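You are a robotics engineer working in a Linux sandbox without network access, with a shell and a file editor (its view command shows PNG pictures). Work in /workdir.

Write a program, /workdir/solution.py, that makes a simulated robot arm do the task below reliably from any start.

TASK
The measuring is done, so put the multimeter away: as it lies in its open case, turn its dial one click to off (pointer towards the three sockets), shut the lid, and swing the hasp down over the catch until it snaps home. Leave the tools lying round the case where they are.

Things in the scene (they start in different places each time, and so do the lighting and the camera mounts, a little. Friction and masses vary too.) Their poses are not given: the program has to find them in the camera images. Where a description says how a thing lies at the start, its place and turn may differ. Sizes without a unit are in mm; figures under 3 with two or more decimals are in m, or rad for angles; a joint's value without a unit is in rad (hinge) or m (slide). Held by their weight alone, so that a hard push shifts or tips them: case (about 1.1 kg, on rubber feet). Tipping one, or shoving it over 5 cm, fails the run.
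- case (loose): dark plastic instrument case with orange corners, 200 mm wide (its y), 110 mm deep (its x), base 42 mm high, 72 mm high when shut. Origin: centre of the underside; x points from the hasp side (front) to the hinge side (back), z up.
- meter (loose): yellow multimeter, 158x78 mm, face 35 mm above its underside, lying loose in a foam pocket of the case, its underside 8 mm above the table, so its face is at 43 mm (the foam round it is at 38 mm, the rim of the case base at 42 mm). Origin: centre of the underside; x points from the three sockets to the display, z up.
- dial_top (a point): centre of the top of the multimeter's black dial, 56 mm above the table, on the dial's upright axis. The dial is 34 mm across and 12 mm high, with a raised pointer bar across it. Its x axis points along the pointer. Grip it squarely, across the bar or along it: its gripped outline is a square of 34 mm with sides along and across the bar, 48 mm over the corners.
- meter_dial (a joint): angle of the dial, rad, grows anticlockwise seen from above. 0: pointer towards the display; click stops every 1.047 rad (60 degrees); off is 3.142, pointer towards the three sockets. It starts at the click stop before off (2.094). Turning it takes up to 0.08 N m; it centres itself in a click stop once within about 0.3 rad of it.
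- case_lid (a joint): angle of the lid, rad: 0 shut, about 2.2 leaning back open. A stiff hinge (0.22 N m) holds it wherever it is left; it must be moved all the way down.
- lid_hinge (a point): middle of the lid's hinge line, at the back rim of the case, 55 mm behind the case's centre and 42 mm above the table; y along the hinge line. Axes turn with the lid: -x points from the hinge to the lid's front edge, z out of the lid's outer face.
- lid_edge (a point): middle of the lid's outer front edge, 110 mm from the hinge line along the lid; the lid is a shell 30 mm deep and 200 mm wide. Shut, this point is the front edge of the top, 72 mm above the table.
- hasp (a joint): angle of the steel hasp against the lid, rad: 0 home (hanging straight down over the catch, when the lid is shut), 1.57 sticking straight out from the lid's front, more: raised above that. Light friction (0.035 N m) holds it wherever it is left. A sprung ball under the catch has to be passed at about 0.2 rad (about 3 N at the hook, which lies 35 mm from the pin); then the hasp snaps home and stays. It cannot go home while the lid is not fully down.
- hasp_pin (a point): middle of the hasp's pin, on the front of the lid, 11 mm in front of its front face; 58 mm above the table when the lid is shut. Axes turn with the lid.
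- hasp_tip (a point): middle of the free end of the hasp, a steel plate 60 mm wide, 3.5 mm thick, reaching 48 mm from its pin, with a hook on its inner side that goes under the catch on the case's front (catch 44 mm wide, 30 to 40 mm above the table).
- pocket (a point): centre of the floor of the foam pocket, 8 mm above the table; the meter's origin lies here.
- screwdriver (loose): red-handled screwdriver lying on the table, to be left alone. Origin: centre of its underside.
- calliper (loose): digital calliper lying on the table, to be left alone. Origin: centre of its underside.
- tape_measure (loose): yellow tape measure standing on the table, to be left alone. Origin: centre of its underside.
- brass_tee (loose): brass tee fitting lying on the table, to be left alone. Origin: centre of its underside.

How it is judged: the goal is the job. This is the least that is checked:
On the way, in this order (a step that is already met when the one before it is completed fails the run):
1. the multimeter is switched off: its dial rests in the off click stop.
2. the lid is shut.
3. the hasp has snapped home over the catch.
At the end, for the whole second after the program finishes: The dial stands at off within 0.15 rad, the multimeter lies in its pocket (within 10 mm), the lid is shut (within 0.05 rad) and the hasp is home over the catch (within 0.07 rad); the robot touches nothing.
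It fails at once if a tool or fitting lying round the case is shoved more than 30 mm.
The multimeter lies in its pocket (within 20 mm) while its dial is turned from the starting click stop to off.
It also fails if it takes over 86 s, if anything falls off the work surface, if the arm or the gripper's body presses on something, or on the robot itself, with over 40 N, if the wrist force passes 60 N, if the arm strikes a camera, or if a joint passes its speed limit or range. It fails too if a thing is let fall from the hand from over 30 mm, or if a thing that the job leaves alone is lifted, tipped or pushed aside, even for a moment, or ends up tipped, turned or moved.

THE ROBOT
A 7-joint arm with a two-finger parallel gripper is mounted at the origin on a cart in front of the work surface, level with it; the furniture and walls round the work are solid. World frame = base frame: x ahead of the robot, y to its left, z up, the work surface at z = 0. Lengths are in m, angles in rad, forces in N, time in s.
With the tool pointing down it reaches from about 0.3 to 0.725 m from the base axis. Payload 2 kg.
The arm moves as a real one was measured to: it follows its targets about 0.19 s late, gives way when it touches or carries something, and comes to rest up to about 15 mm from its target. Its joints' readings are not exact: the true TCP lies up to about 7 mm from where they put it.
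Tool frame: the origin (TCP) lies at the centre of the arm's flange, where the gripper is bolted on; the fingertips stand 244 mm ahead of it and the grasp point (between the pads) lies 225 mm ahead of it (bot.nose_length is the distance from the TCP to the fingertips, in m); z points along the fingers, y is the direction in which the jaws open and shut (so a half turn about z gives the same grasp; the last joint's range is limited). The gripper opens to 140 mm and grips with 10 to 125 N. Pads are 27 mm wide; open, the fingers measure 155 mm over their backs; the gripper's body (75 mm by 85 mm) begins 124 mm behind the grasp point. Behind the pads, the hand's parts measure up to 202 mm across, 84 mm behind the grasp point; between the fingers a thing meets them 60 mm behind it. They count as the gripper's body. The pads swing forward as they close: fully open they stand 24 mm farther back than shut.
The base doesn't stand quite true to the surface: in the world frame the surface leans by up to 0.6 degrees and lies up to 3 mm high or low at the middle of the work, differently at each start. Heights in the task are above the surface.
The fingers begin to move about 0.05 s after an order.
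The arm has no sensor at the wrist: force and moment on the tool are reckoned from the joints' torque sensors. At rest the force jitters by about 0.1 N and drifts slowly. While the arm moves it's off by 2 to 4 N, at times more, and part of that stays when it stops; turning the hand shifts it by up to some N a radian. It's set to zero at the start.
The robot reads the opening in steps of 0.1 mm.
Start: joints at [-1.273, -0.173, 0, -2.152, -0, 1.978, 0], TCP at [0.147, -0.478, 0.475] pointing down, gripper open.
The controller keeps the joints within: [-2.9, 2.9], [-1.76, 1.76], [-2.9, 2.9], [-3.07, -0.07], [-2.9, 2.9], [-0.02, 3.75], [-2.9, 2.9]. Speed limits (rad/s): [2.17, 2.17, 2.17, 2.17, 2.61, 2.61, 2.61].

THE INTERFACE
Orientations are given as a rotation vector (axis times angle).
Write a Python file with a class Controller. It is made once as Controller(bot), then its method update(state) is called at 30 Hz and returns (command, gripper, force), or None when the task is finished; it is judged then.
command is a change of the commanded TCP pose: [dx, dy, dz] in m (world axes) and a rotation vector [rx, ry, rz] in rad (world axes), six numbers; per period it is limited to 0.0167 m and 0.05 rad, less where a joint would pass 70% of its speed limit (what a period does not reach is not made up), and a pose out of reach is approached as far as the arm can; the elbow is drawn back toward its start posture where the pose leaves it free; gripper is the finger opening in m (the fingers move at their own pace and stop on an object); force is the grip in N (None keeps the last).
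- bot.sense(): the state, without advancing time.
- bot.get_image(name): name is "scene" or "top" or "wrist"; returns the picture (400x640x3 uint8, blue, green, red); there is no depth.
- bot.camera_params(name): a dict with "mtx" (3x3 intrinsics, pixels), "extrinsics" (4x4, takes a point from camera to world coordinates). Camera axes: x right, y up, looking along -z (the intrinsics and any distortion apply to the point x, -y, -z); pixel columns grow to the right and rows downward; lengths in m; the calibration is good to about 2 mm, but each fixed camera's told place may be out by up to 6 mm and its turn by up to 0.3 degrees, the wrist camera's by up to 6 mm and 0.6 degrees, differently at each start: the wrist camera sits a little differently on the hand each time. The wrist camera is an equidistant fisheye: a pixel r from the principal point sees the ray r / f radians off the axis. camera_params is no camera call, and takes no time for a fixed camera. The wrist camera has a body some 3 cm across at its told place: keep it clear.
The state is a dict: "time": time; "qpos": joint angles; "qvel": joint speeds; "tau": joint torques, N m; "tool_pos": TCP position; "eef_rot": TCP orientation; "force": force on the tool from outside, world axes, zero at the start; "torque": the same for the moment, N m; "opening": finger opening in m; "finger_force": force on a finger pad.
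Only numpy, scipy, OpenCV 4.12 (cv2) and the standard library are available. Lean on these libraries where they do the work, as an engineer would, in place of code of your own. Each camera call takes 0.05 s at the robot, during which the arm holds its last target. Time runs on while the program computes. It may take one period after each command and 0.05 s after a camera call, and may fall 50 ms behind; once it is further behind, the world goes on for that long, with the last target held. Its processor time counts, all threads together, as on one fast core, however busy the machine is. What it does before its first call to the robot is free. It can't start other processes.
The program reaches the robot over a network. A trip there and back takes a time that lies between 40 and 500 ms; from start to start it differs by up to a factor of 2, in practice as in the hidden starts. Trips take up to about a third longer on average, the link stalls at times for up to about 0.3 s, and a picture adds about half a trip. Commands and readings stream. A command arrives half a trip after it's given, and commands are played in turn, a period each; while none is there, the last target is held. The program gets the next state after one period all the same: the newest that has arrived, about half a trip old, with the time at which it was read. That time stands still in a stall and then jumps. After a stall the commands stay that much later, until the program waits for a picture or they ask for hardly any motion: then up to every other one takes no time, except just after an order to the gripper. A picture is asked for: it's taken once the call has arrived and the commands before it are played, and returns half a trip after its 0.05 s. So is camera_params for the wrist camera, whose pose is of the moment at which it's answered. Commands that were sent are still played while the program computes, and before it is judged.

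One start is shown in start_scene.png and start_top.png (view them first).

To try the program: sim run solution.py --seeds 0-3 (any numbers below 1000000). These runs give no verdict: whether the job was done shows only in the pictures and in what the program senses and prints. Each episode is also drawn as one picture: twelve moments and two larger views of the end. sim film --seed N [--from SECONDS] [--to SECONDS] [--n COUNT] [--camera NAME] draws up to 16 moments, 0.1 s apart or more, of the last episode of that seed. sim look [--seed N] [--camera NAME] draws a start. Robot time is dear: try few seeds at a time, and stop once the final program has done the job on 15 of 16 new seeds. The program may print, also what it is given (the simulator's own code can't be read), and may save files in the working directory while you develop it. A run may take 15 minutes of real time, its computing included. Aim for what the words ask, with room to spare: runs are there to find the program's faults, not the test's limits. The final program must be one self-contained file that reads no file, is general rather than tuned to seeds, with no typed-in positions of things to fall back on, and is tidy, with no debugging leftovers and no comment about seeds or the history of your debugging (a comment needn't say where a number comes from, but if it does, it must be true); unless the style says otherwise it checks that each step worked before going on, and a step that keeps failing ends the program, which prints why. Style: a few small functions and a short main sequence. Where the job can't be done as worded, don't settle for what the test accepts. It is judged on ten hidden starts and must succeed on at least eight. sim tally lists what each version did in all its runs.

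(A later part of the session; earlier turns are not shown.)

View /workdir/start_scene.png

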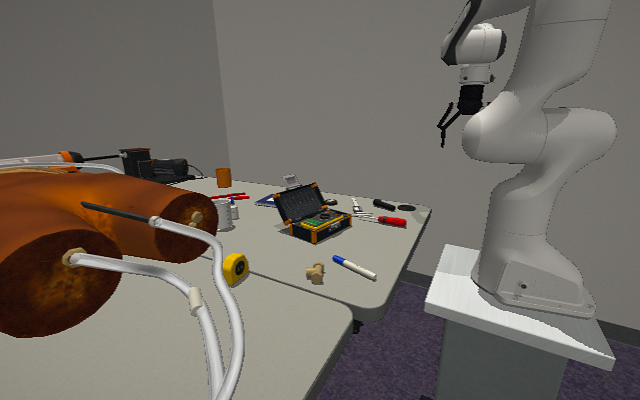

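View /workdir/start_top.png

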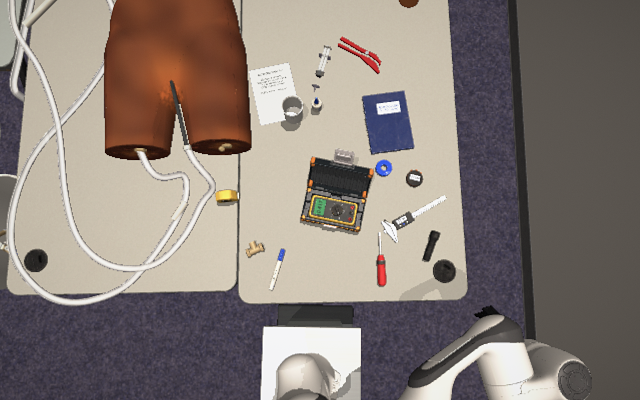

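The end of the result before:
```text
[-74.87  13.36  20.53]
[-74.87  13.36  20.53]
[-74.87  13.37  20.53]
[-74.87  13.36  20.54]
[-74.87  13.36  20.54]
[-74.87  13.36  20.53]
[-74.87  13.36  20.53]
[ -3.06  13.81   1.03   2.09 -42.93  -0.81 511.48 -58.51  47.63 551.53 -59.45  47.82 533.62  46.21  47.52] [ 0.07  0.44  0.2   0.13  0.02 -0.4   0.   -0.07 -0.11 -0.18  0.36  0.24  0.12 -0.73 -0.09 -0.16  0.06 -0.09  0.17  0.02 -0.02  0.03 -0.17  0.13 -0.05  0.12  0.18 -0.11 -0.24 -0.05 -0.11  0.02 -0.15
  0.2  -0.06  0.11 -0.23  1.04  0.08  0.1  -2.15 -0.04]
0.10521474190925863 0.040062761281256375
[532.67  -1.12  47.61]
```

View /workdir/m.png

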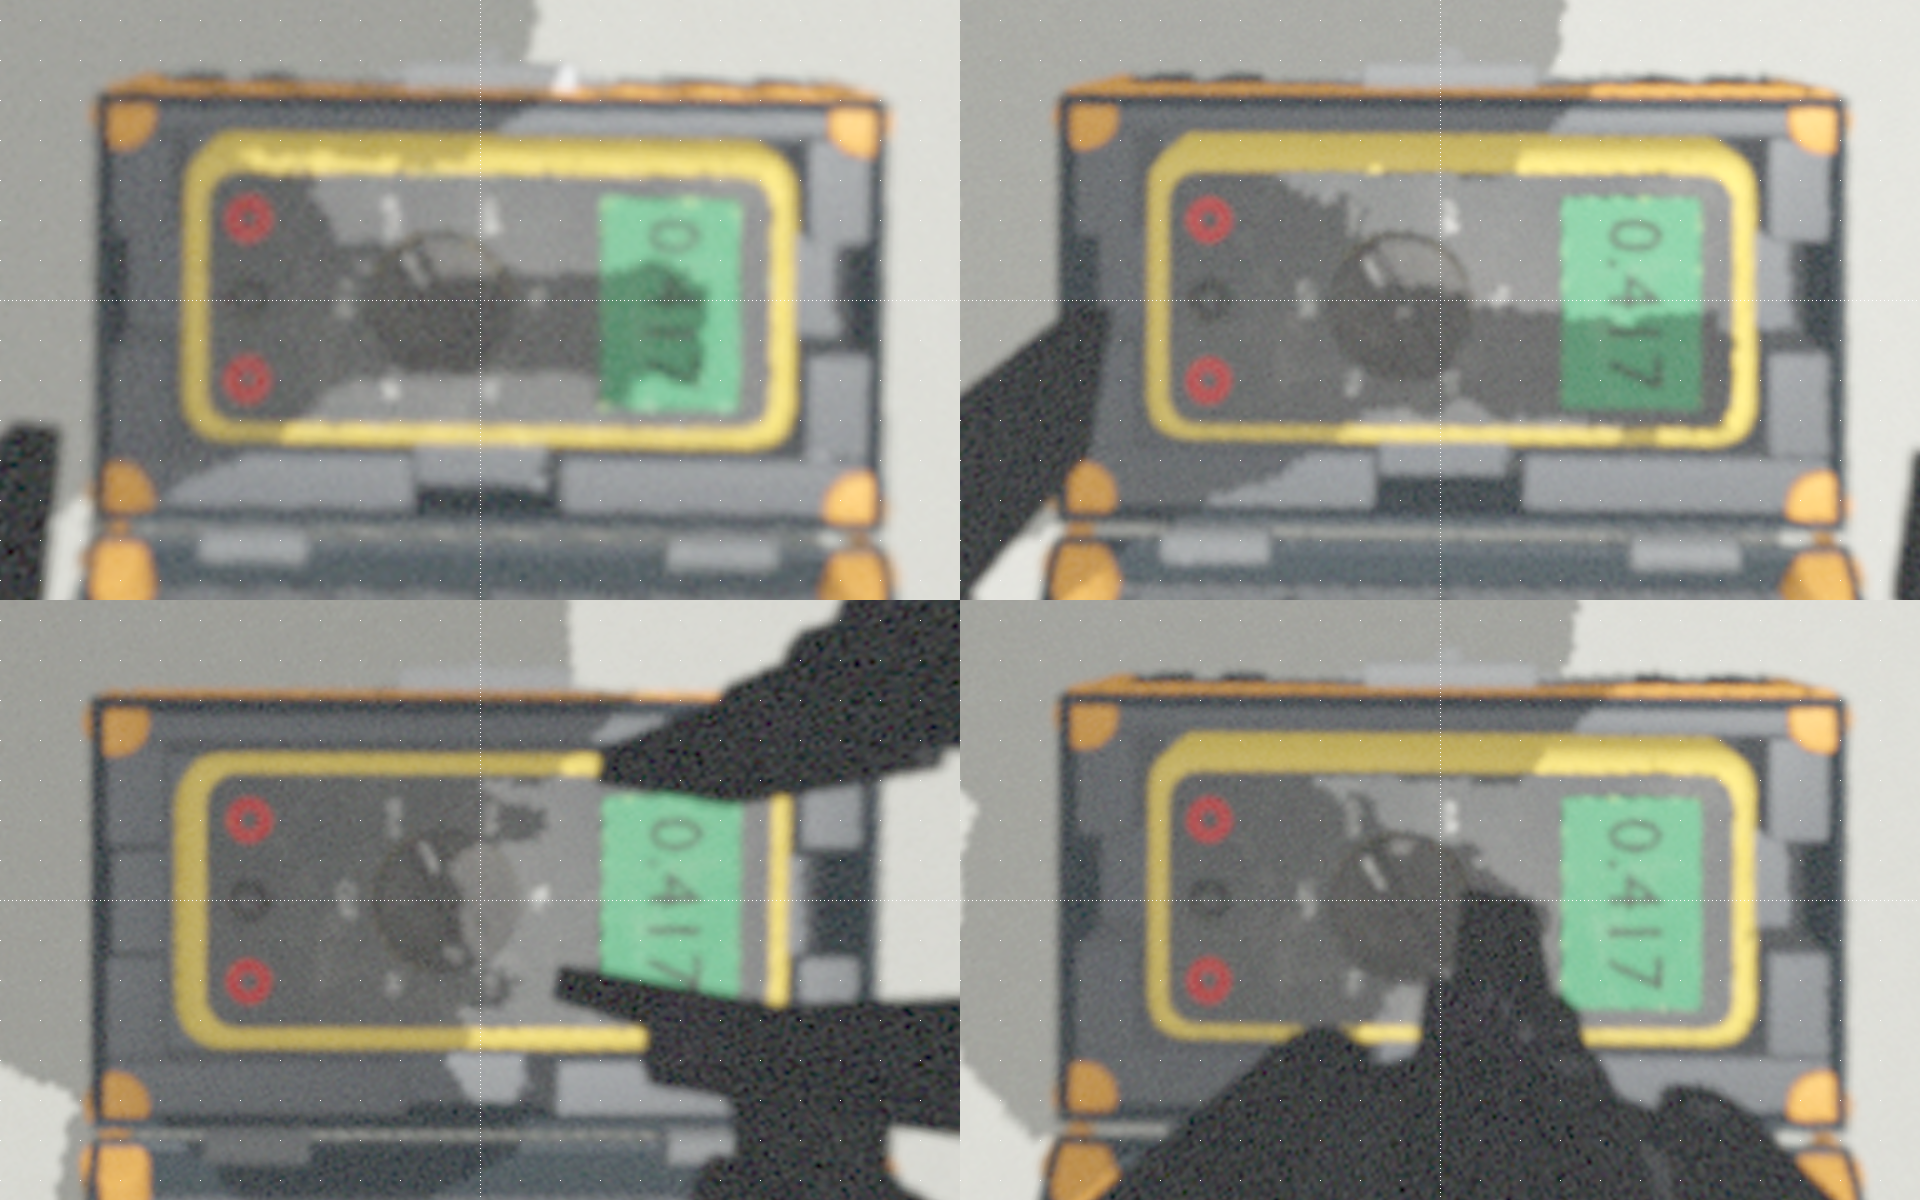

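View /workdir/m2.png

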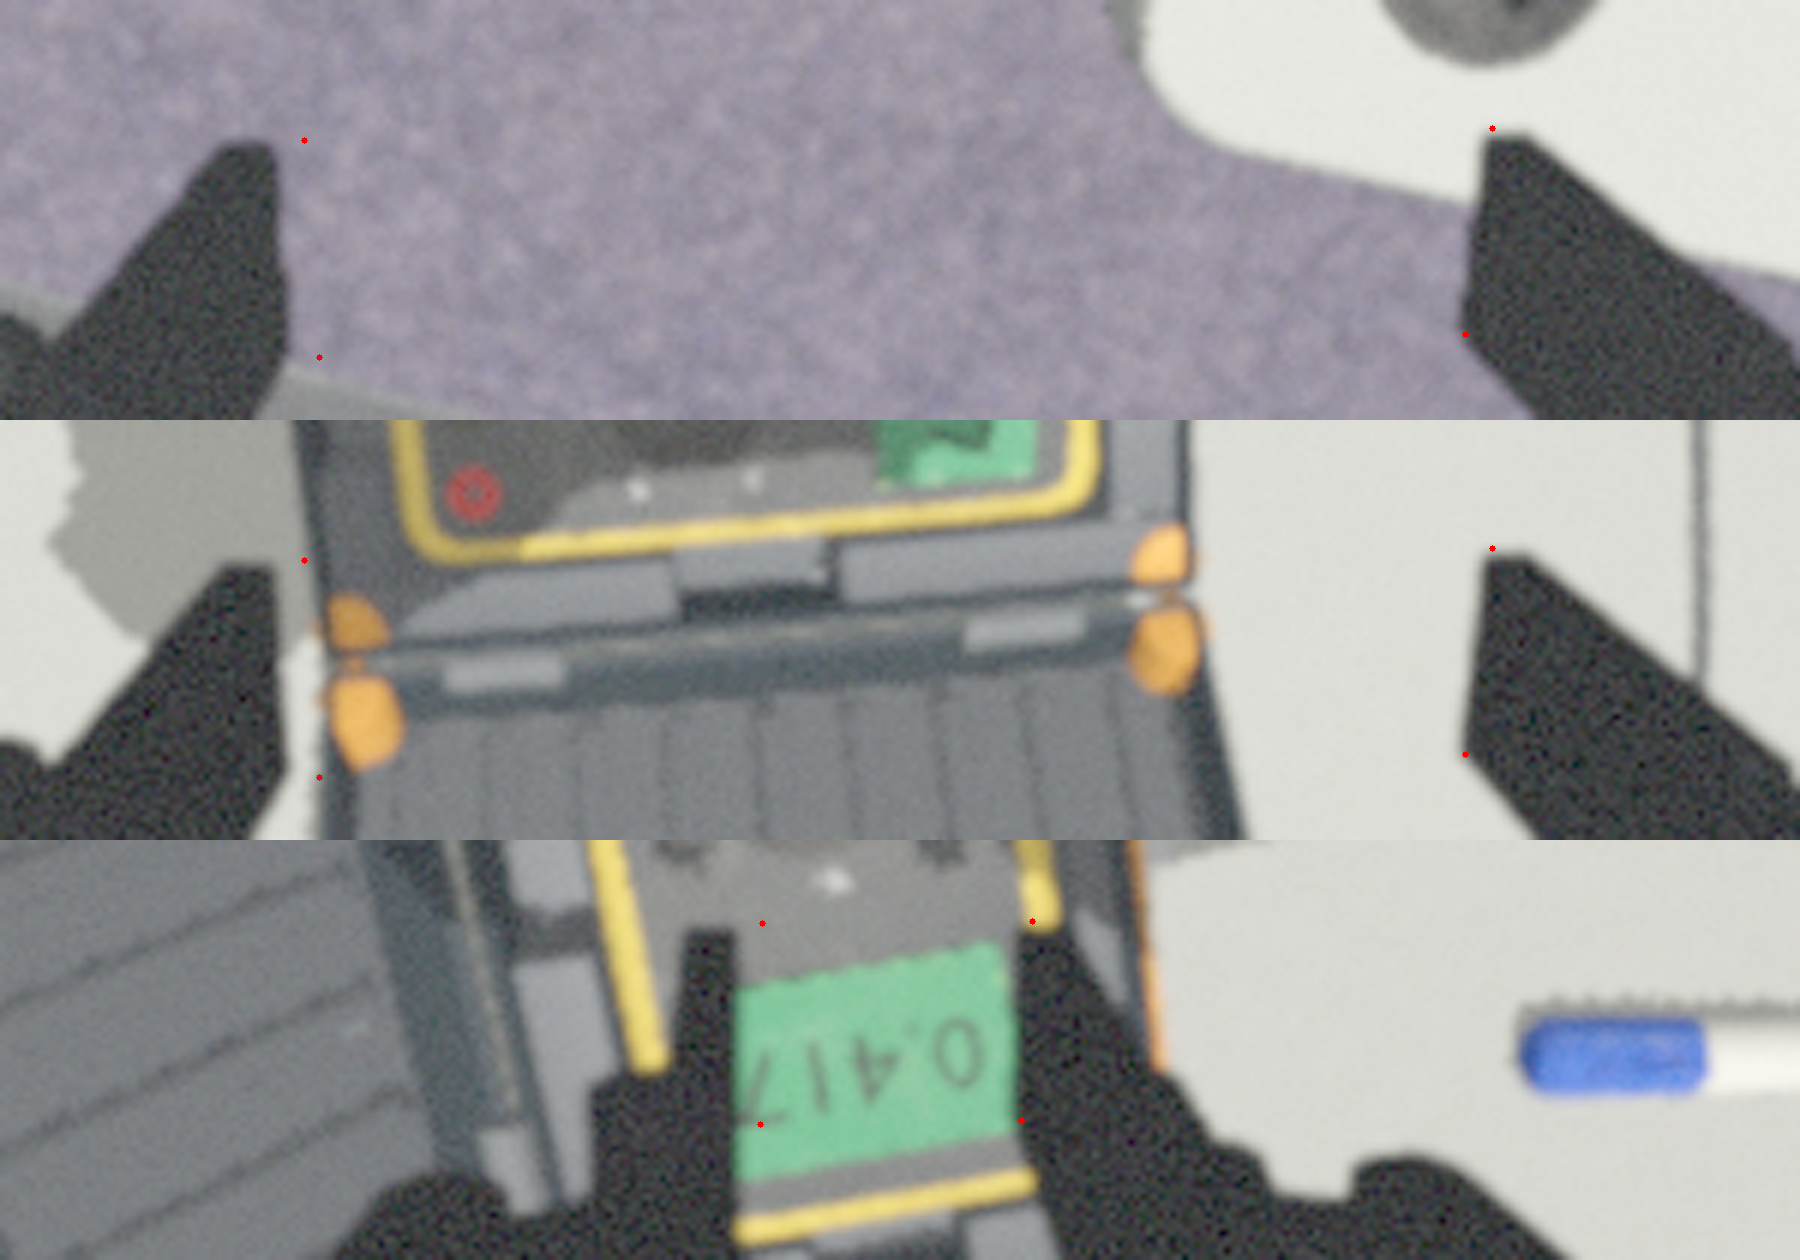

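```bash
cd /workdir; cat > solution.py <<'E'
"""Put the multimeter away: dial to off, lid shut, hasp home.

Poses are 4x4 matrices. The meter's frame is taken with the case's axes (x to
the hinge, y to the display) and its origin in the middle of the meter's face.
Steps that move the arm are generators that yield one command per period.
"""
from collections import deque

import cv2
import numpy as np
from scipy.ndimage import map_coordinates
from scipy.optimize import least_squares
from scipy.spatial.transform import Rotation

RATE = 30
TRIES = 3

# Gripper.
WIDE = 0.140
ROUND_DIAL = 0.056
PAD_HALF = 0.0135
GRIP_FORCE = 20

# Meter, in its own frame.
FACE_HEIGHT = 0.043
DIAL = np.array([0, -0.012, 0])
DIAL_TOP = DIAL + [0, 0, 0.013]
DIAL_WIDTH = 0.034
CLICK = np.pi / 3
METER_MARKS = [("green", (0, 0.045, 0)), ("red", (-0.02, -0.06, 0)), ("red", (0.02, -0.06, 0))]

# Case, in its own frame.
HINGE = np.array([0.055, 0, 0.042])
LID_LENGTH, LID_DEPTH = 0.110, 0.030
PIN = np.array([-0.066, 0, 0.058])
BASE_MARKS = [("orange", (x, y, 0.041)) for x in (0.0455, -0.0455) for y in (-0.0905, 0.0905)]

HSV_RANGES = {
    "green": [((50, 70, 40), (85, 255, 255))],
    "yellow": [((18, 100, 70), (35, 255, 255))],
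    "orange": [((7, 120, 60), (18, 255, 255))],
    "red": [((170, 100, 45), (180, 255, 255)), ((0, 100, 45), (5, 255, 255))],
}


class Failure(Exception):
    """A step cannot be completed."""


# ---------------------------------------------------------------- geometry

def pose(position, rotvec):
    frame = np.eye(4)
    frame[:3, :3] = Rotation.from_rotvec(rotvec).as_matrix()
    frame[:3, 3] = position
    return frame


def place(frame, points):
    return np.asarray(points) @ frame[:3, :3].T + frame[:3, 3]


def heading(frame):
    return np.arctan2(frame[1, 0], frame[0, 0])


def hand_down(frame, turn=0.0, lean=0.0):
    """Fingers down, jaws along the frame's y; leaning puts the tips ahead in x."""
    return Rotation.from_euler("ZYX", [heading(frame) + turn, -lean, np.pi])


def setback(opening):
    """How far the fingertips stand back from where they are when shut."""
    return 0.1 * (1 - np.sqrt(1 - (opening / 0.2 - 0.049) ** 2))


def on_lid(angle, along, out, y=0.0):
    """Case coordinates of a lid point, `along` from the hinge and `out` from the rim."""
    c, s = np.cos(angle), np.sin(angle)
    return HINGE + [out * s - along * c, y, along * s + out * c]


def on_hasp(angle, along, out, y=0.0):
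    """Case coordinates of a hasp point, with the lid shut."""
    c, s = np.cos(angle), np.sin(angle)
    return PIN + [-along * s - out * c, y, out * s - along * c]


# ------------------------------------------------------------------ vision

class View:
    """A picture with the model of the camera that took it."""

    def __init__(self, image, mtx, extrinsics, fisheye=False):
        self.image, self.mtx = image, np.asarray(mtx)
        self.camera = extrinsics @ np.diag([1.0, -1, -1, 1])
        self.lens = cv2.fisheye if fisheye else cv2

    def project(self, points):
        local = place(np.linalg.inv(self.camera), points).reshape(-1, 1, 3)
        return self.lens.projectPoints(local, np.zeros(3), np.zeros(3), self.mtx, np.zeros(4))[0][:, 0]

    def at_height(self, pixels, z):
        flat = self.lens.undistortPoints(np.reshape(pixels, (-1, 1, 2)).astype(float), self.mtx, np.zeros(4))
        rays = cv2.convertPointsToHomogeneous(flat)[:, 0] @ self.camera[:3, :3].T
        return self.camera[:3, 3] + rays * (z - self.camera[2, 3]) / rays[:, 2:]

    def grey(self):
        return cv2.cvtColor(self.image, cv2.COLOR_BGR2GRAY).astype(float)

    def mask(self, colour):
        hsv = cv2.cvtColor(self.image, cv2.COLOR_BGR2HSV)
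        return np.max([cv2.inRange(hsv, *limits) for limits in HSV_RANGES[colour]], axis=0)

    def sample(self, layer, points):
        return map_coordinates(layer, self.project(points).T[::-1], output=float, order=1)

    def blobs(self, colour):
        """Pixel centres of the patches of a colour."""
        moments = [cv2.moments(hull) for hull in hulls(self.mask(colour))]
        return np.reshape([(m["m10"] / m["m00"], m["m01"] / m["m00"]) for m in moments if m["m00"] > 20], (-1, 2))


def hulls(mask):
    contours, _ = cv2.findContours(mask, cv2.RETR_EXTERNAL, cv2.CHAIN_APPROX_SIMPLE)
    return [cv2.convexHull(contour) for contour in contours]


def find_meter(top):
    """Rough pose of the meter: a green display inside a yellow rim."""
    rims = hulls(cv2.dilate(top.mask("yellow"), np.ones((3, 3))))
    for display in top.blobs("green"):
        for rim in rims:
            centre, sides, _ = box = cv2.minAreaRect(top.at_height(rim, FACE_HEIGHT)[:, :2].astype(np.float32))
            if cv2.pointPolygonTest(rim, tuple(display), False) > 0 and 0.13 < max(sides) < 0.21:
                edges = np.diff(cv2.boxPoints(box)[[0, 1, 2, 3, 0]], axis=0)
                x, y = edges[np.argmax(edges @ (top.at_height(display, FACE_HEIGHT)[0, :2] - centre))]
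                return pose([*centre, FACE_HEIGHT], [0, 0, np.arctan2(-x, y)])
    raise Failure("no multimeter in the top picture")


def fit_marks(view, guess, marks):
    """Level pose that best explains coloured landmarks near a guess, or None."""
    points = np.array([point for _, point in marks])
    blobs = [view.blobs(colour) for colour, _ in marks]
    if not all(map(len, blobs)):
        return None

    def nearest(candidates, pixel):
        return candidates[np.argmin(np.linalg.norm(candidates - pixel, axis=1))]

    def moved(x):
        return guess @ pose(x[:3], [0, 0, x[3]])

    expected = view.project(place(guess, points))
    expected += nearest(blobs[0], expected[0]) - expected[0]
    seen = np.array(list(map(nearest, blobs, expected)))
    fit = least_squares(lambda x: (view.project(place(moved(x), points)) - seen).ravel(), np.zeros(4))
    return moved(fit.x) if np.abs(fit.fun).max() < 2.5 and np.linalg.norm(fit.x[:3]) < 0.04 else None


def lid_angle(view, case):
    """Angle of the open lid, from its two orange front corners."""
    orange = cv2.GaussianBlur(view.mask("orange") / 255, (0, 0), 2)
    angles = np.arange(1.5, 2.7, 0.02)
    scores = [view.sample(orange, place(case, [on_lid(a, 0.102, 0.012, y) for y in (-0.092, 0.092)])).mean()
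              for a in angles]
    if max(scores) < 0.1:
        raise Failure("the open lid is not to be seen behind the multimeter")
    return angles[np.argmax(scores)]


def clicks_to_off(view, meter):
    """Anticlockwise clicks from the pointer's white line to off."""
    grey = np.log1p(view.grey())

    def line_contrast(angle, shift):
        pointer = meter @ pose(DIAL_TOP, [0, 0, angle])
        left, line, right = (
            view.sample(grey, place(pointer, [(shift + x, -r, 0) for r in np.linspace(0.007, 0.014, 8)]))
            for x in (-0.003, 0, 0.003))
        return np.mean(line - np.maximum(left, right))

    shifts = np.linspace(-0.0015, 0.0015, 7)
    return max(range(-2, 4), key=lambda n: max(line_contrast(-n * CLICK, shift) for shift in shifts))


class WristCamera:
    """The wrist camera, its mount corrected by where it sees the open fingertips."""

    def __init__(self, bot):
        params = bot.camera_params("wrist")
        self.bot, self.mtx = bot, params["mtx"]
        self.mount = np.linalg.inv(self.flange()) @ params["extrinsics"]
        self.mount[:3, 3] -= fingertip_shift(View(bot.get_image("wrist"), self.mtx, self.mount, True),
                                             bot.nose_length - setback(WIDE))

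    def flange(self):
        state = self.bot.sense()
        return pose(state["tool_pos"], state["eef_rot"])

    def view(self):
        image = self.bot.get_image("wrist")
        return View(image, self.mtx, self.flange() @ self.mount, True)


def fingertip_shift(view, reach):
    """Shift, in the tool frame, that lays the fingertips' outline on their dark silhouette."""
    gap = WIDE / 2 + 0.0005
    outline, outward = [], []
    for side in (-1, 1):
        outline += [(x, side * gap, reach) for x in np.linspace(-0.01, 0.01, 8)]
        outline += [(-PAD_HALF, side * (gap + y), reach) for y in np.linspace(0.001, 0.004, 4)]
        outward += [(0, -side, 0)] * 8 + [(-1, 0, 0)] * 4
    outline, outward = np.array(outline), np.array(outward)
    grey = view.grey()
    black = np.percentile(grey, 5)
    light = cv2.GaussianBlur(np.clip((grey - black) / 50, 0, 1), (0, 0), 1)

    def misfit(shift):
        inside, outside = (view.sample(light, outline + shift + d * outward) for d in (-0.001, 0.001))
        return np.r_[inside, 1 - outside]

    steps = np.arange(-0.01, 0.0101, 0.002)
    start = min(([x, y, 0] for x in steps for y in steps), key=lambda s: np.sum(misfit(s) ** 2))
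    fit = least_squares(lambda mm: misfit(start + mm / 1000), np.zeros(3))
    if fit.fun.mean() > 0.35:
        raise Failure("the wrist camera does not see the fingertips")
    return start + fit.x / 1000


# ------------------------------------------------------------------ motion

class Arm:
    """Steers the point where the shut fingertips meet, trimming out the arm's friction."""

    LAG = 10  # periods from a command to the reading that shows it
    MAX_TRIM = 0.02

    def __init__(self, bot):
        self.state = bot.sense()
        self.nose = np.array([0, 0, bot.nose_length])
        self.target, self.rotation = self.tip(), Rotation.from_rotvec(self.state["eef_rot"])
        self.commanded = np.array(self.state["tool_pos"])
        self.past = deque([self.target] * self.LAG, self.LAG)
        self.forces = deque([self.state["force"]], 5)
        self.trim = np.zeros(3)
        self.opening = WIDE
        self.fresh = True

    def read(self, state):
        self.fresh = state["time"] > self.state["time"]
        self.state = state
        self.forces.append(state["force"])

    def tip(self):
        return self.state["tool_pos"] + Rotation.from_rotvec(self.state["eef_rot"]).apply(self.nose)

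    def force(self):
        return np.mean(self.forces, axis=0)

    def command(self, target, rotation):
        flange = target + self.trim - rotation.apply(self.nose)
        change = np.r_[flange - self.commanded, (rotation * self.rotation.inv()).as_rotvec()]
        self.target, self.rotation, self.commanded = target, rotation, flange
        self.past.append(target)
        return change, self.opening, GRIP_FORCE

    def adjust(self, speed):
        if self.fresh:
            self.trim = np.clip(self.trim + speed / RATE, -self.MAX_TRIM, self.MAX_TRIM)

    def wait(self, seconds):
        for _ in range(round(seconds * RATE)):
            yield self.command(self.target, self.rotation)

    def jaws(self, opening, seconds):
        self.opening = opening
        yield from self.wait(seconds)

    def follow(self, path, seconds, steer=False, stop=lambda: False):
        """Run through path(0..1); `steer` trims out sideways error. True if `stop` ended it."""
        for phase in np.linspace(0, np.pi, round(seconds * RATE) + 1)[1:]:
            if stop():
                return True
            travel = self.past[1] - self.past[0]
            if steer and travel.any():
                error = self.past[0] - self.tip()
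                self.adjust(1.2 * (error - travel * (error @ travel) / (travel @ travel)))
            yield self.command(*path((1 - np.cos(phase)) / 2))
        return False

    def move(self, target, rotation=None, speed=0.15, **options):
        start, turned = self.target, self.rotation
        turn = np.zeros(3) if rotation is None else (rotation * turned.inv()).as_rotvec()
        seconds = max(0.6, np.linalg.norm(target - start) / speed, np.linalg.norm(turn) / 0.7)
        return (yield from self.follow(
            lambda s: (start + s * (target - start), Rotation.from_rotvec(s * turn) * turned), seconds, **options))

    def settle(self, tolerance=0.0015, seconds=2.5):
        """Trim until the measured tip stays at the target."""
        yield from self.wait(0.4)
        good = 0
        for _ in range(round(seconds * RATE)):
            error = self.target - self.tip()
            off = np.abs(error) > tolerance
            good = 0 if off.any() else good + 1
            if good > 6:
                break
            self.adjust(off * np.sign(error) * np.maximum(1.5 * np.abs(error), 0.004))
            yield self.command(self.target, self.rotation)

    def guard(self, direction, limit):
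        """A test for the force along `direction` having grown by `limit` from now."""
        before = self.force()
        return lambda: (self.force() - before) @ direction > limit


# ------------------------------------------------------------------- steps

UP = np.array([0.0, 0.0, 1.0])


def look_at_meter(arm, camera, meter, height=0.08):
    """Hover over the meter; returns its pose and the picture."""
    for attempt in range(TRIES):
        yield from arm.move(place(meter, [0.01 * attempt, 0, height + 0.015 * attempt]), hand_down(meter), 0.2)
        yield from arm.jaws(WIDE, 0.9)
        view = camera.view()
        found = fit_marks(view, meter, METER_MARKS)
        if found is not None:
            return found, view
    raise Failure("the wrist camera does not find the multimeter's display and sockets")


def turn_dial(arm, meter, clicks):
    """Grip the dial along its bar and turn it one click towards off."""
    start = (-clicks * CLICK + np.pi / 2) % np.pi - np.pi / 2
    above, grip = place(meter, [DIAL + 0.028 * UP, DIAL + 0.003 * UP])
    yield from arm.jaws(ROUND_DIAL, 0.3)
    yield from arm.move(above, hand_down(meter, start))
    yield from arm.settle()
    yield from arm.move(grip, speed=0.015, steer=True, stop=arm.guard(UP, 6))
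    yield from arm.settle()
    if arm.tip()[2] < grip[2] + 0.005:
        yield from arm.jaws(0.0, 1.0)
        if abs(arm.state["opening"] - DIAL_WIDTH) < 0.005:
            yield from arm.move(grip, hand_down(meter, start + np.sign(clicks) * CLICK))
            yield from arm.wait(0.6)
        yield from arm.jaws(ROUND_DIAL, 0.7)
    yield from arm.move(above)


def switch_off(arm, camera, meter):
    """Turn the dial until it is seen at off; returns the pose of the case."""
    for attempt in range(TRIES + 1):
        meter, view = yield from look_at_meter(arm, camera, meter)
        clicks = clicks_to_off(view, meter)
        if clicks == 0:
            guess = meter @ pose([0.0025, 0, -FACE_HEIGHT], [0, 0, 0])
            case = fit_marks(view, guess, BASE_MARKS)
            return guess
        if attempt < TRIES:
            yield from turn_dial(arm, meter, clicks)
    raise Failure("the dial does not go to off")


def push_lid(arm, case, angle):
    """Reach behind the lid, a finger on either side of the hasp, and sweep it shut."""
    along = 0.09
    to_tip = np.array([PAD_HALF, 0, -setback(WIDE)])
    rotation = hand_down(case)

    def contact(a):
        point = on_lid(a, along, LID_DEPTH)
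        point[0] = max(point[0], on_lid(a, LID_LENGTH, LID_DEPTH)[0])
        return place(case, point + to_tip)

    behind = contact(angle) + 0.02 * case[:3, 0]
    clear = place(case, on_lid(angle, LID_LENGTH, 0) + to_tip)[2] + 0.04
    yield from arm.move(np.r_[arm.target[:2], clear], rotation)
    yield from arm.move(np.r_[behind[:2], clear])
    yield from arm.settle(0.004)
    yield from arm.move(behind, speed=0.06, steer=True)
    yield from arm.settle(0.003)
    yield from arm.move(contact(angle), speed=0.03)
    yield from arm.follow(lambda s: (contact(angle + s * (0.12 - angle)), rotation), 5, steer=True)
    yield from arm.move(contact(0) - 0.03 * UP, speed=0.015, steer=True, stop=arm.guard(UP, 8))
    yield from arm.wait(0.4)
    yield from arm.move(contact(0) + 0.07 * UP)


def push_hasp(arm, case, angle):
    """Swing the hasp down with the shut fingertips and press it over the ball."""
    def contact(a, beyond=0.0):
        rotation = hand_down(case, lean=0.15 * np.clip(1 - a / 1.2, 0, 1))
        point = place(case, on_hasp(a, 0.036, 0.002 - beyond))
        return point - rotation.apply([PAD_HALF, 0, 0]), rotation

    yield from arm.jaws(0.0, 0.5)
    yield from arm.move(contact(angle)[0] + 0.03 * UP, hand_down(case))
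    yield from arm.settle(0.002)
    yield from arm.move(*contact(angle), speed=0.04, steer=True)
    yield from arm.follow(lambda s: contact(angle + s * (0.4 - angle)), 3.5, steer=True)
    yield from arm.settle(0.002)
    yield from arm.move(*contact(0, 0.015), speed=0.008, steer=True, stop=arm.guard(-case[:3, 0], 7))
    yield from arm.wait(0.5)
    yield from arm.move(*contact(0, -0.03), speed=0.06)
    yield from arm.move(arm.target + 0.1 * UP, hand_down(case))


def put_away(bot, arm):
    top = View(bot.get_image("top"), **bot.camera_params("top"))
    meter = find_meter(top)
    angle = lid_angle(top, meter @ pose([0.0025, 0, -FACE_HEIGHT], [0, 0, 0]))
    camera = WristCamera(bot)
    meter, _ = yield from look_at_meter(arm, camera, meter, height=0.18)
    case = yield from switch_off(arm, camera, meter)
    yield from push_lid(arm, case, angle)
    yield from arm.move(place(case, [0, 0, 0.16]))
    yield from arm.wait(0.8)
    camera.view()
    yield from push_hasp(arm, case, 2.3)
    yield from arm.jaws(WIDE, 1)
    camera.view()


class Controller:
    def __init__(self, bot):
        self.arm = Arm(bot)
        self.steps = put_away(bot, self.arm)

    def update(self, state):
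        self.arm.read(state)
        try:
            return next(self.steps, None)
        except Failure as failure:
            print(f"Stopped: {failure}.")
            return None
E
cat > hook.py <<'E'

import pickle, time as _t
np.set_printoptions(precision=1,suppress=True,linewidth=200)
_L=dict(log=[],views=[],calls=[]);_A=[]
def _wrap(name,show):
    f=globals()[name]
    def g(*a,**k):
        r=f(*a,**k);t=_A[0].state['time'];print('%.1f'%t,name,show(r,a));_L['calls'].append((name,t,len(_L['views'])-1,[x for x in a if isinstance(x,np.ndarray)],r));return r
    globals()[name]=g
_p=lambda r,a:None if r is None else (r[:3,3]*1e3,round(float(heading(r)),3))
_wrap('find_meter',_p);_wrap('fit_marks',lambda r,a:None if r is None else (_p(r,a),'rel',_p(np.linalg.inv(a[1])@r,a)))
for _n in('lid_angle','clicks_to_off','hasp_angle'):
    if _n in globals():_wrap(_n,lambda r,a:r)
_wrap('fingertip_shift',lambda r,a:r*1e3)
_vi=View.__init__
def _v(s,image,mtx,extrinsics,fisheye=False):
    _vi(s,image,mtx,extrinsics,fisheye);_L['views'].append((image,mtx,extrinsics.copy(),fisheye))
View.__init__=_v
_C=Controller
class Controller(_C):
    def update(s,st):
        _A[:]=[s.arm];r=_C.update(s,st)
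        g=s.steps;n=[];fr=None
        while g is not None and g.gi_frame is not None:
            n.append((g.gi_code.co_name,g.gi_frame.f_lineno));l=g.gi_frame.f_locals;fr=l.get('case',l.get('meter',fr));g=g.gi_yieldfrom
        _L['log'].append((st,s.arm.target,s.arm.tip(),s.arm.trim,n,fr))
        if r is None:
            fn='d/r_%d_%d.pkl'%tuple(_L['calls'][0][4][:2,3]*1e4);print(fn);pickle.dump(_L,open(fn,'wb'))
        return r
E
cat > run.sh <<'E'
cat solution.py hook.py > dev.py; sim run dev.py --seeds $1
E
cat > lg.py <<'E'
import pickle,sys,numpy as np
from scipy.spatial.transform import Rotation as R
np.set_printoptions(precision=1,suppress=True,linewidth=200,floatmode='fixed')
L=pickle.load(open(sys.argv[1],'rb'));k=int(sys.argv[2]);only=sys.argv[3:] 
for i,(st,tg,tip,trim,n,fr) in enumerate(L['log']):
    if i%k or fr is None or(only and not any(a in only for a,_ in n)):continue
    Q=fr[:3,:3];o=fr[:3,3];e=R.from_matrix(Q.T@R.from_rotvec(st['eef_rot']).as_matrix()@np.diag([1,-1,-1])).as_euler('ZYX',degrees=True)
    F=np.mean([l[0]['force'] for l in L['log'][max(0,i-2):i+3]],0)
    print('%.1f'%st['time'],n[-1][0][:4],'tg',(tg-o)@Q*1e3,'tip',(tip-o)@Q*1e3,'tr',trim@Q*1e3,'F',F@Q,'e',e,'%.1f'%(st['opening']*1e3))
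E
python3 - <<'E'
from solution import *
import pickle,time
o=pickle.load(open('d/p0.pkl','rb'));log,sh=pickle.load(open('d/p1.pkl','rb'))
for i in range(1,9):
    top=View(cv2.imread(f'pics/look_{i}.png'),**o['top'][1]);m=find_meter(top);print(m[:3,3],heading(m),lid_angle(top,m@pose([.0025,0,-.043],[0,0,0])))
st=log[0][0];X=np.linalg.inv(pose(st['tool_pos'],st['eef_rot']))@o['wrist'][1]['extrinsics'];K=o['wrist'][1]['mtx']
t=time.time();s=fingertip_shift(View(o['wrist'][0],K,X,True),.2439-setback(.14));print(s,time.time()-t);X[:3,3]-=s
m=find_meter(View(o['top'][0],**o['top'][1]))
for n,im,p,st in sh:
    if n=='wrist':
        v=View(im,K,pose(st['tool_pos'],st['eef_rot'])@X,True);f=fit_marks(v,m,METER_MARKS)
        if f is not None:
            c=fit_marks(v,f@pose([.0025,0,-.043],[0,0,0]),BASE_MARKS);print(f[:3,3],heading(f),clicks_to_off(v,f),c is not None and c[:3,3])
E
```

```text
[0.53394377 0.00858466 0.043     ] -0.056640394032001495 2.380000000000001
[0.56387365 0.01732669 0.043     ] 0.1025259718298912 2.700000000000001
[ 0.53992957 -0.0336304   0.043     ] -0.10482635349035264 2.420000000000001
[ 0.43929598 -0.04252399  0.043     ] 0.25843214988708496 2.1600000000000006
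[ 4.65991497e-01 -2.25268304e-04  4.30000000e-02] 0.43378654122352606 2.3600000000000008
[ 0.4689211 -0.0426684  0.043    ] -0.136610671877861 2.2400000000000007
[ 0.51199627 -0.05544484  0.043     ] 0.0021539933513849974 2.2600000000000007
[0.50398719 0.01325064 0.043     ] -0.4646686315536498 2.660000000000001
[ 0.00397625 -0.00136274 -0.00249882] 0.017060279846191406
[ 0.53180534 -0.00380374  0.04815588] -0.028383939434044214 1 False
[5.32228812e-01 1.35142466e-04 4.62101284e-02] -0.014707536047281441 1 False
[0.53195949 0.00089273 0.045847  ] -0.010018606803455031 1 False
[0.53206952 0.00131826 0.04700037] -0.017564898212961373 1 [0.53481691 0.00118121 0.00513948]
[0.53203923 0.00080958 0.04699288] -0.019175771697377806 1 [0.53465314 0.00076502 0.00539601]
```

```bash
cd /workdir; python3 - <<'E'
s=open('solution.py').read()
s=s.replace('''            guess = meter @ pose([0.0025, 0, -FACE_HEIGHT], [0, 0, 0])
            case = fit_marks(view, guess, BASE_MARKS)
            return guess
''','''            return meter @ pose([0.0025, 0, -FACE_HEIGHT], [0, 0, 0])
''')
s=s.replace('''    angle = lid_angle(top, meter @ pose([0.0025, 0, -FACE_HEIGHT], [0, 0, 0]))
''','')
s=s.replace('''    yield from push_lid(arm, case, angle)
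''','''    yield from arm.move(place(case, [0.02, 0, 0.18]))
    yield from arm.move(place(case, [0.17, 0, 0.18]))
    yield from arm.wait(0.8)
    view = camera.view()
    fit_marks(view, case, BASE_MARKS)
    yield from push_lid(arm, case, lid_angle(view, case))
''')
s=s.replace('''    clear = place(case, on_lid(angle, LID_LENGTH, 0) + to_tip)[2] + 0.04
    yield from arm.move(np.r_[arm.target[:2], clear], rotation)
    yield from arm.move(np.r_[behind[:2], clear])
''','''    yield from arm.move(np.r_[behind[:2], arm.target[2]])
''').replace('(x, y, 0.041)','(x, y, 0.042)')
open('solution.py','w').write(s)
E
sh run.sh 0
```

```text
seed 0: ran (53.8 s, 0.07 s of it while the program computed)
  peaks (forces smoothed over 0.04 s; joint_speed as a share of its limit): {'wrist_N': 17.09, 'joint_speed': 0.45}
  printed:
    0.0 find_meter (array([534. ,   8.6,  43. ]), -0.057)
    0.0 fingertip_shift [ 4.  -1.4 -2.5]
    4.6 fit_marks ((array([531.9,  -4.4,  48.5]), -0.03), 'rel', (array([ -1.4, -13. ,   5.5]), 0.027))
    6.3 fit_marks ((array([531.9,  -0.1,  46.6]), -0.02), 'rel', (array([-0.1,  4.3, -1.9]), 0.01))
    6.3 clicks_to_off 1
    20.4 fit_marks ((array([531. ,  -1.2,  46.4]), -0.011), 'rel', (array([-0.9, -1.2, -0.2]), 0.009))
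    20.4 clicks_to_off 0
    23.1 fit_marks ((array([536.6,  -6.4,   4.6]), -0.046), 'rel', (array([ 3.2, -5.2,  1.2]), -0.034))
    23.1 lid_angle 2.460000000000001
    d/r_5340_85.pkl
seed 0 drawn, picture: /workdir/pics/film_3_0.png
1 run
```

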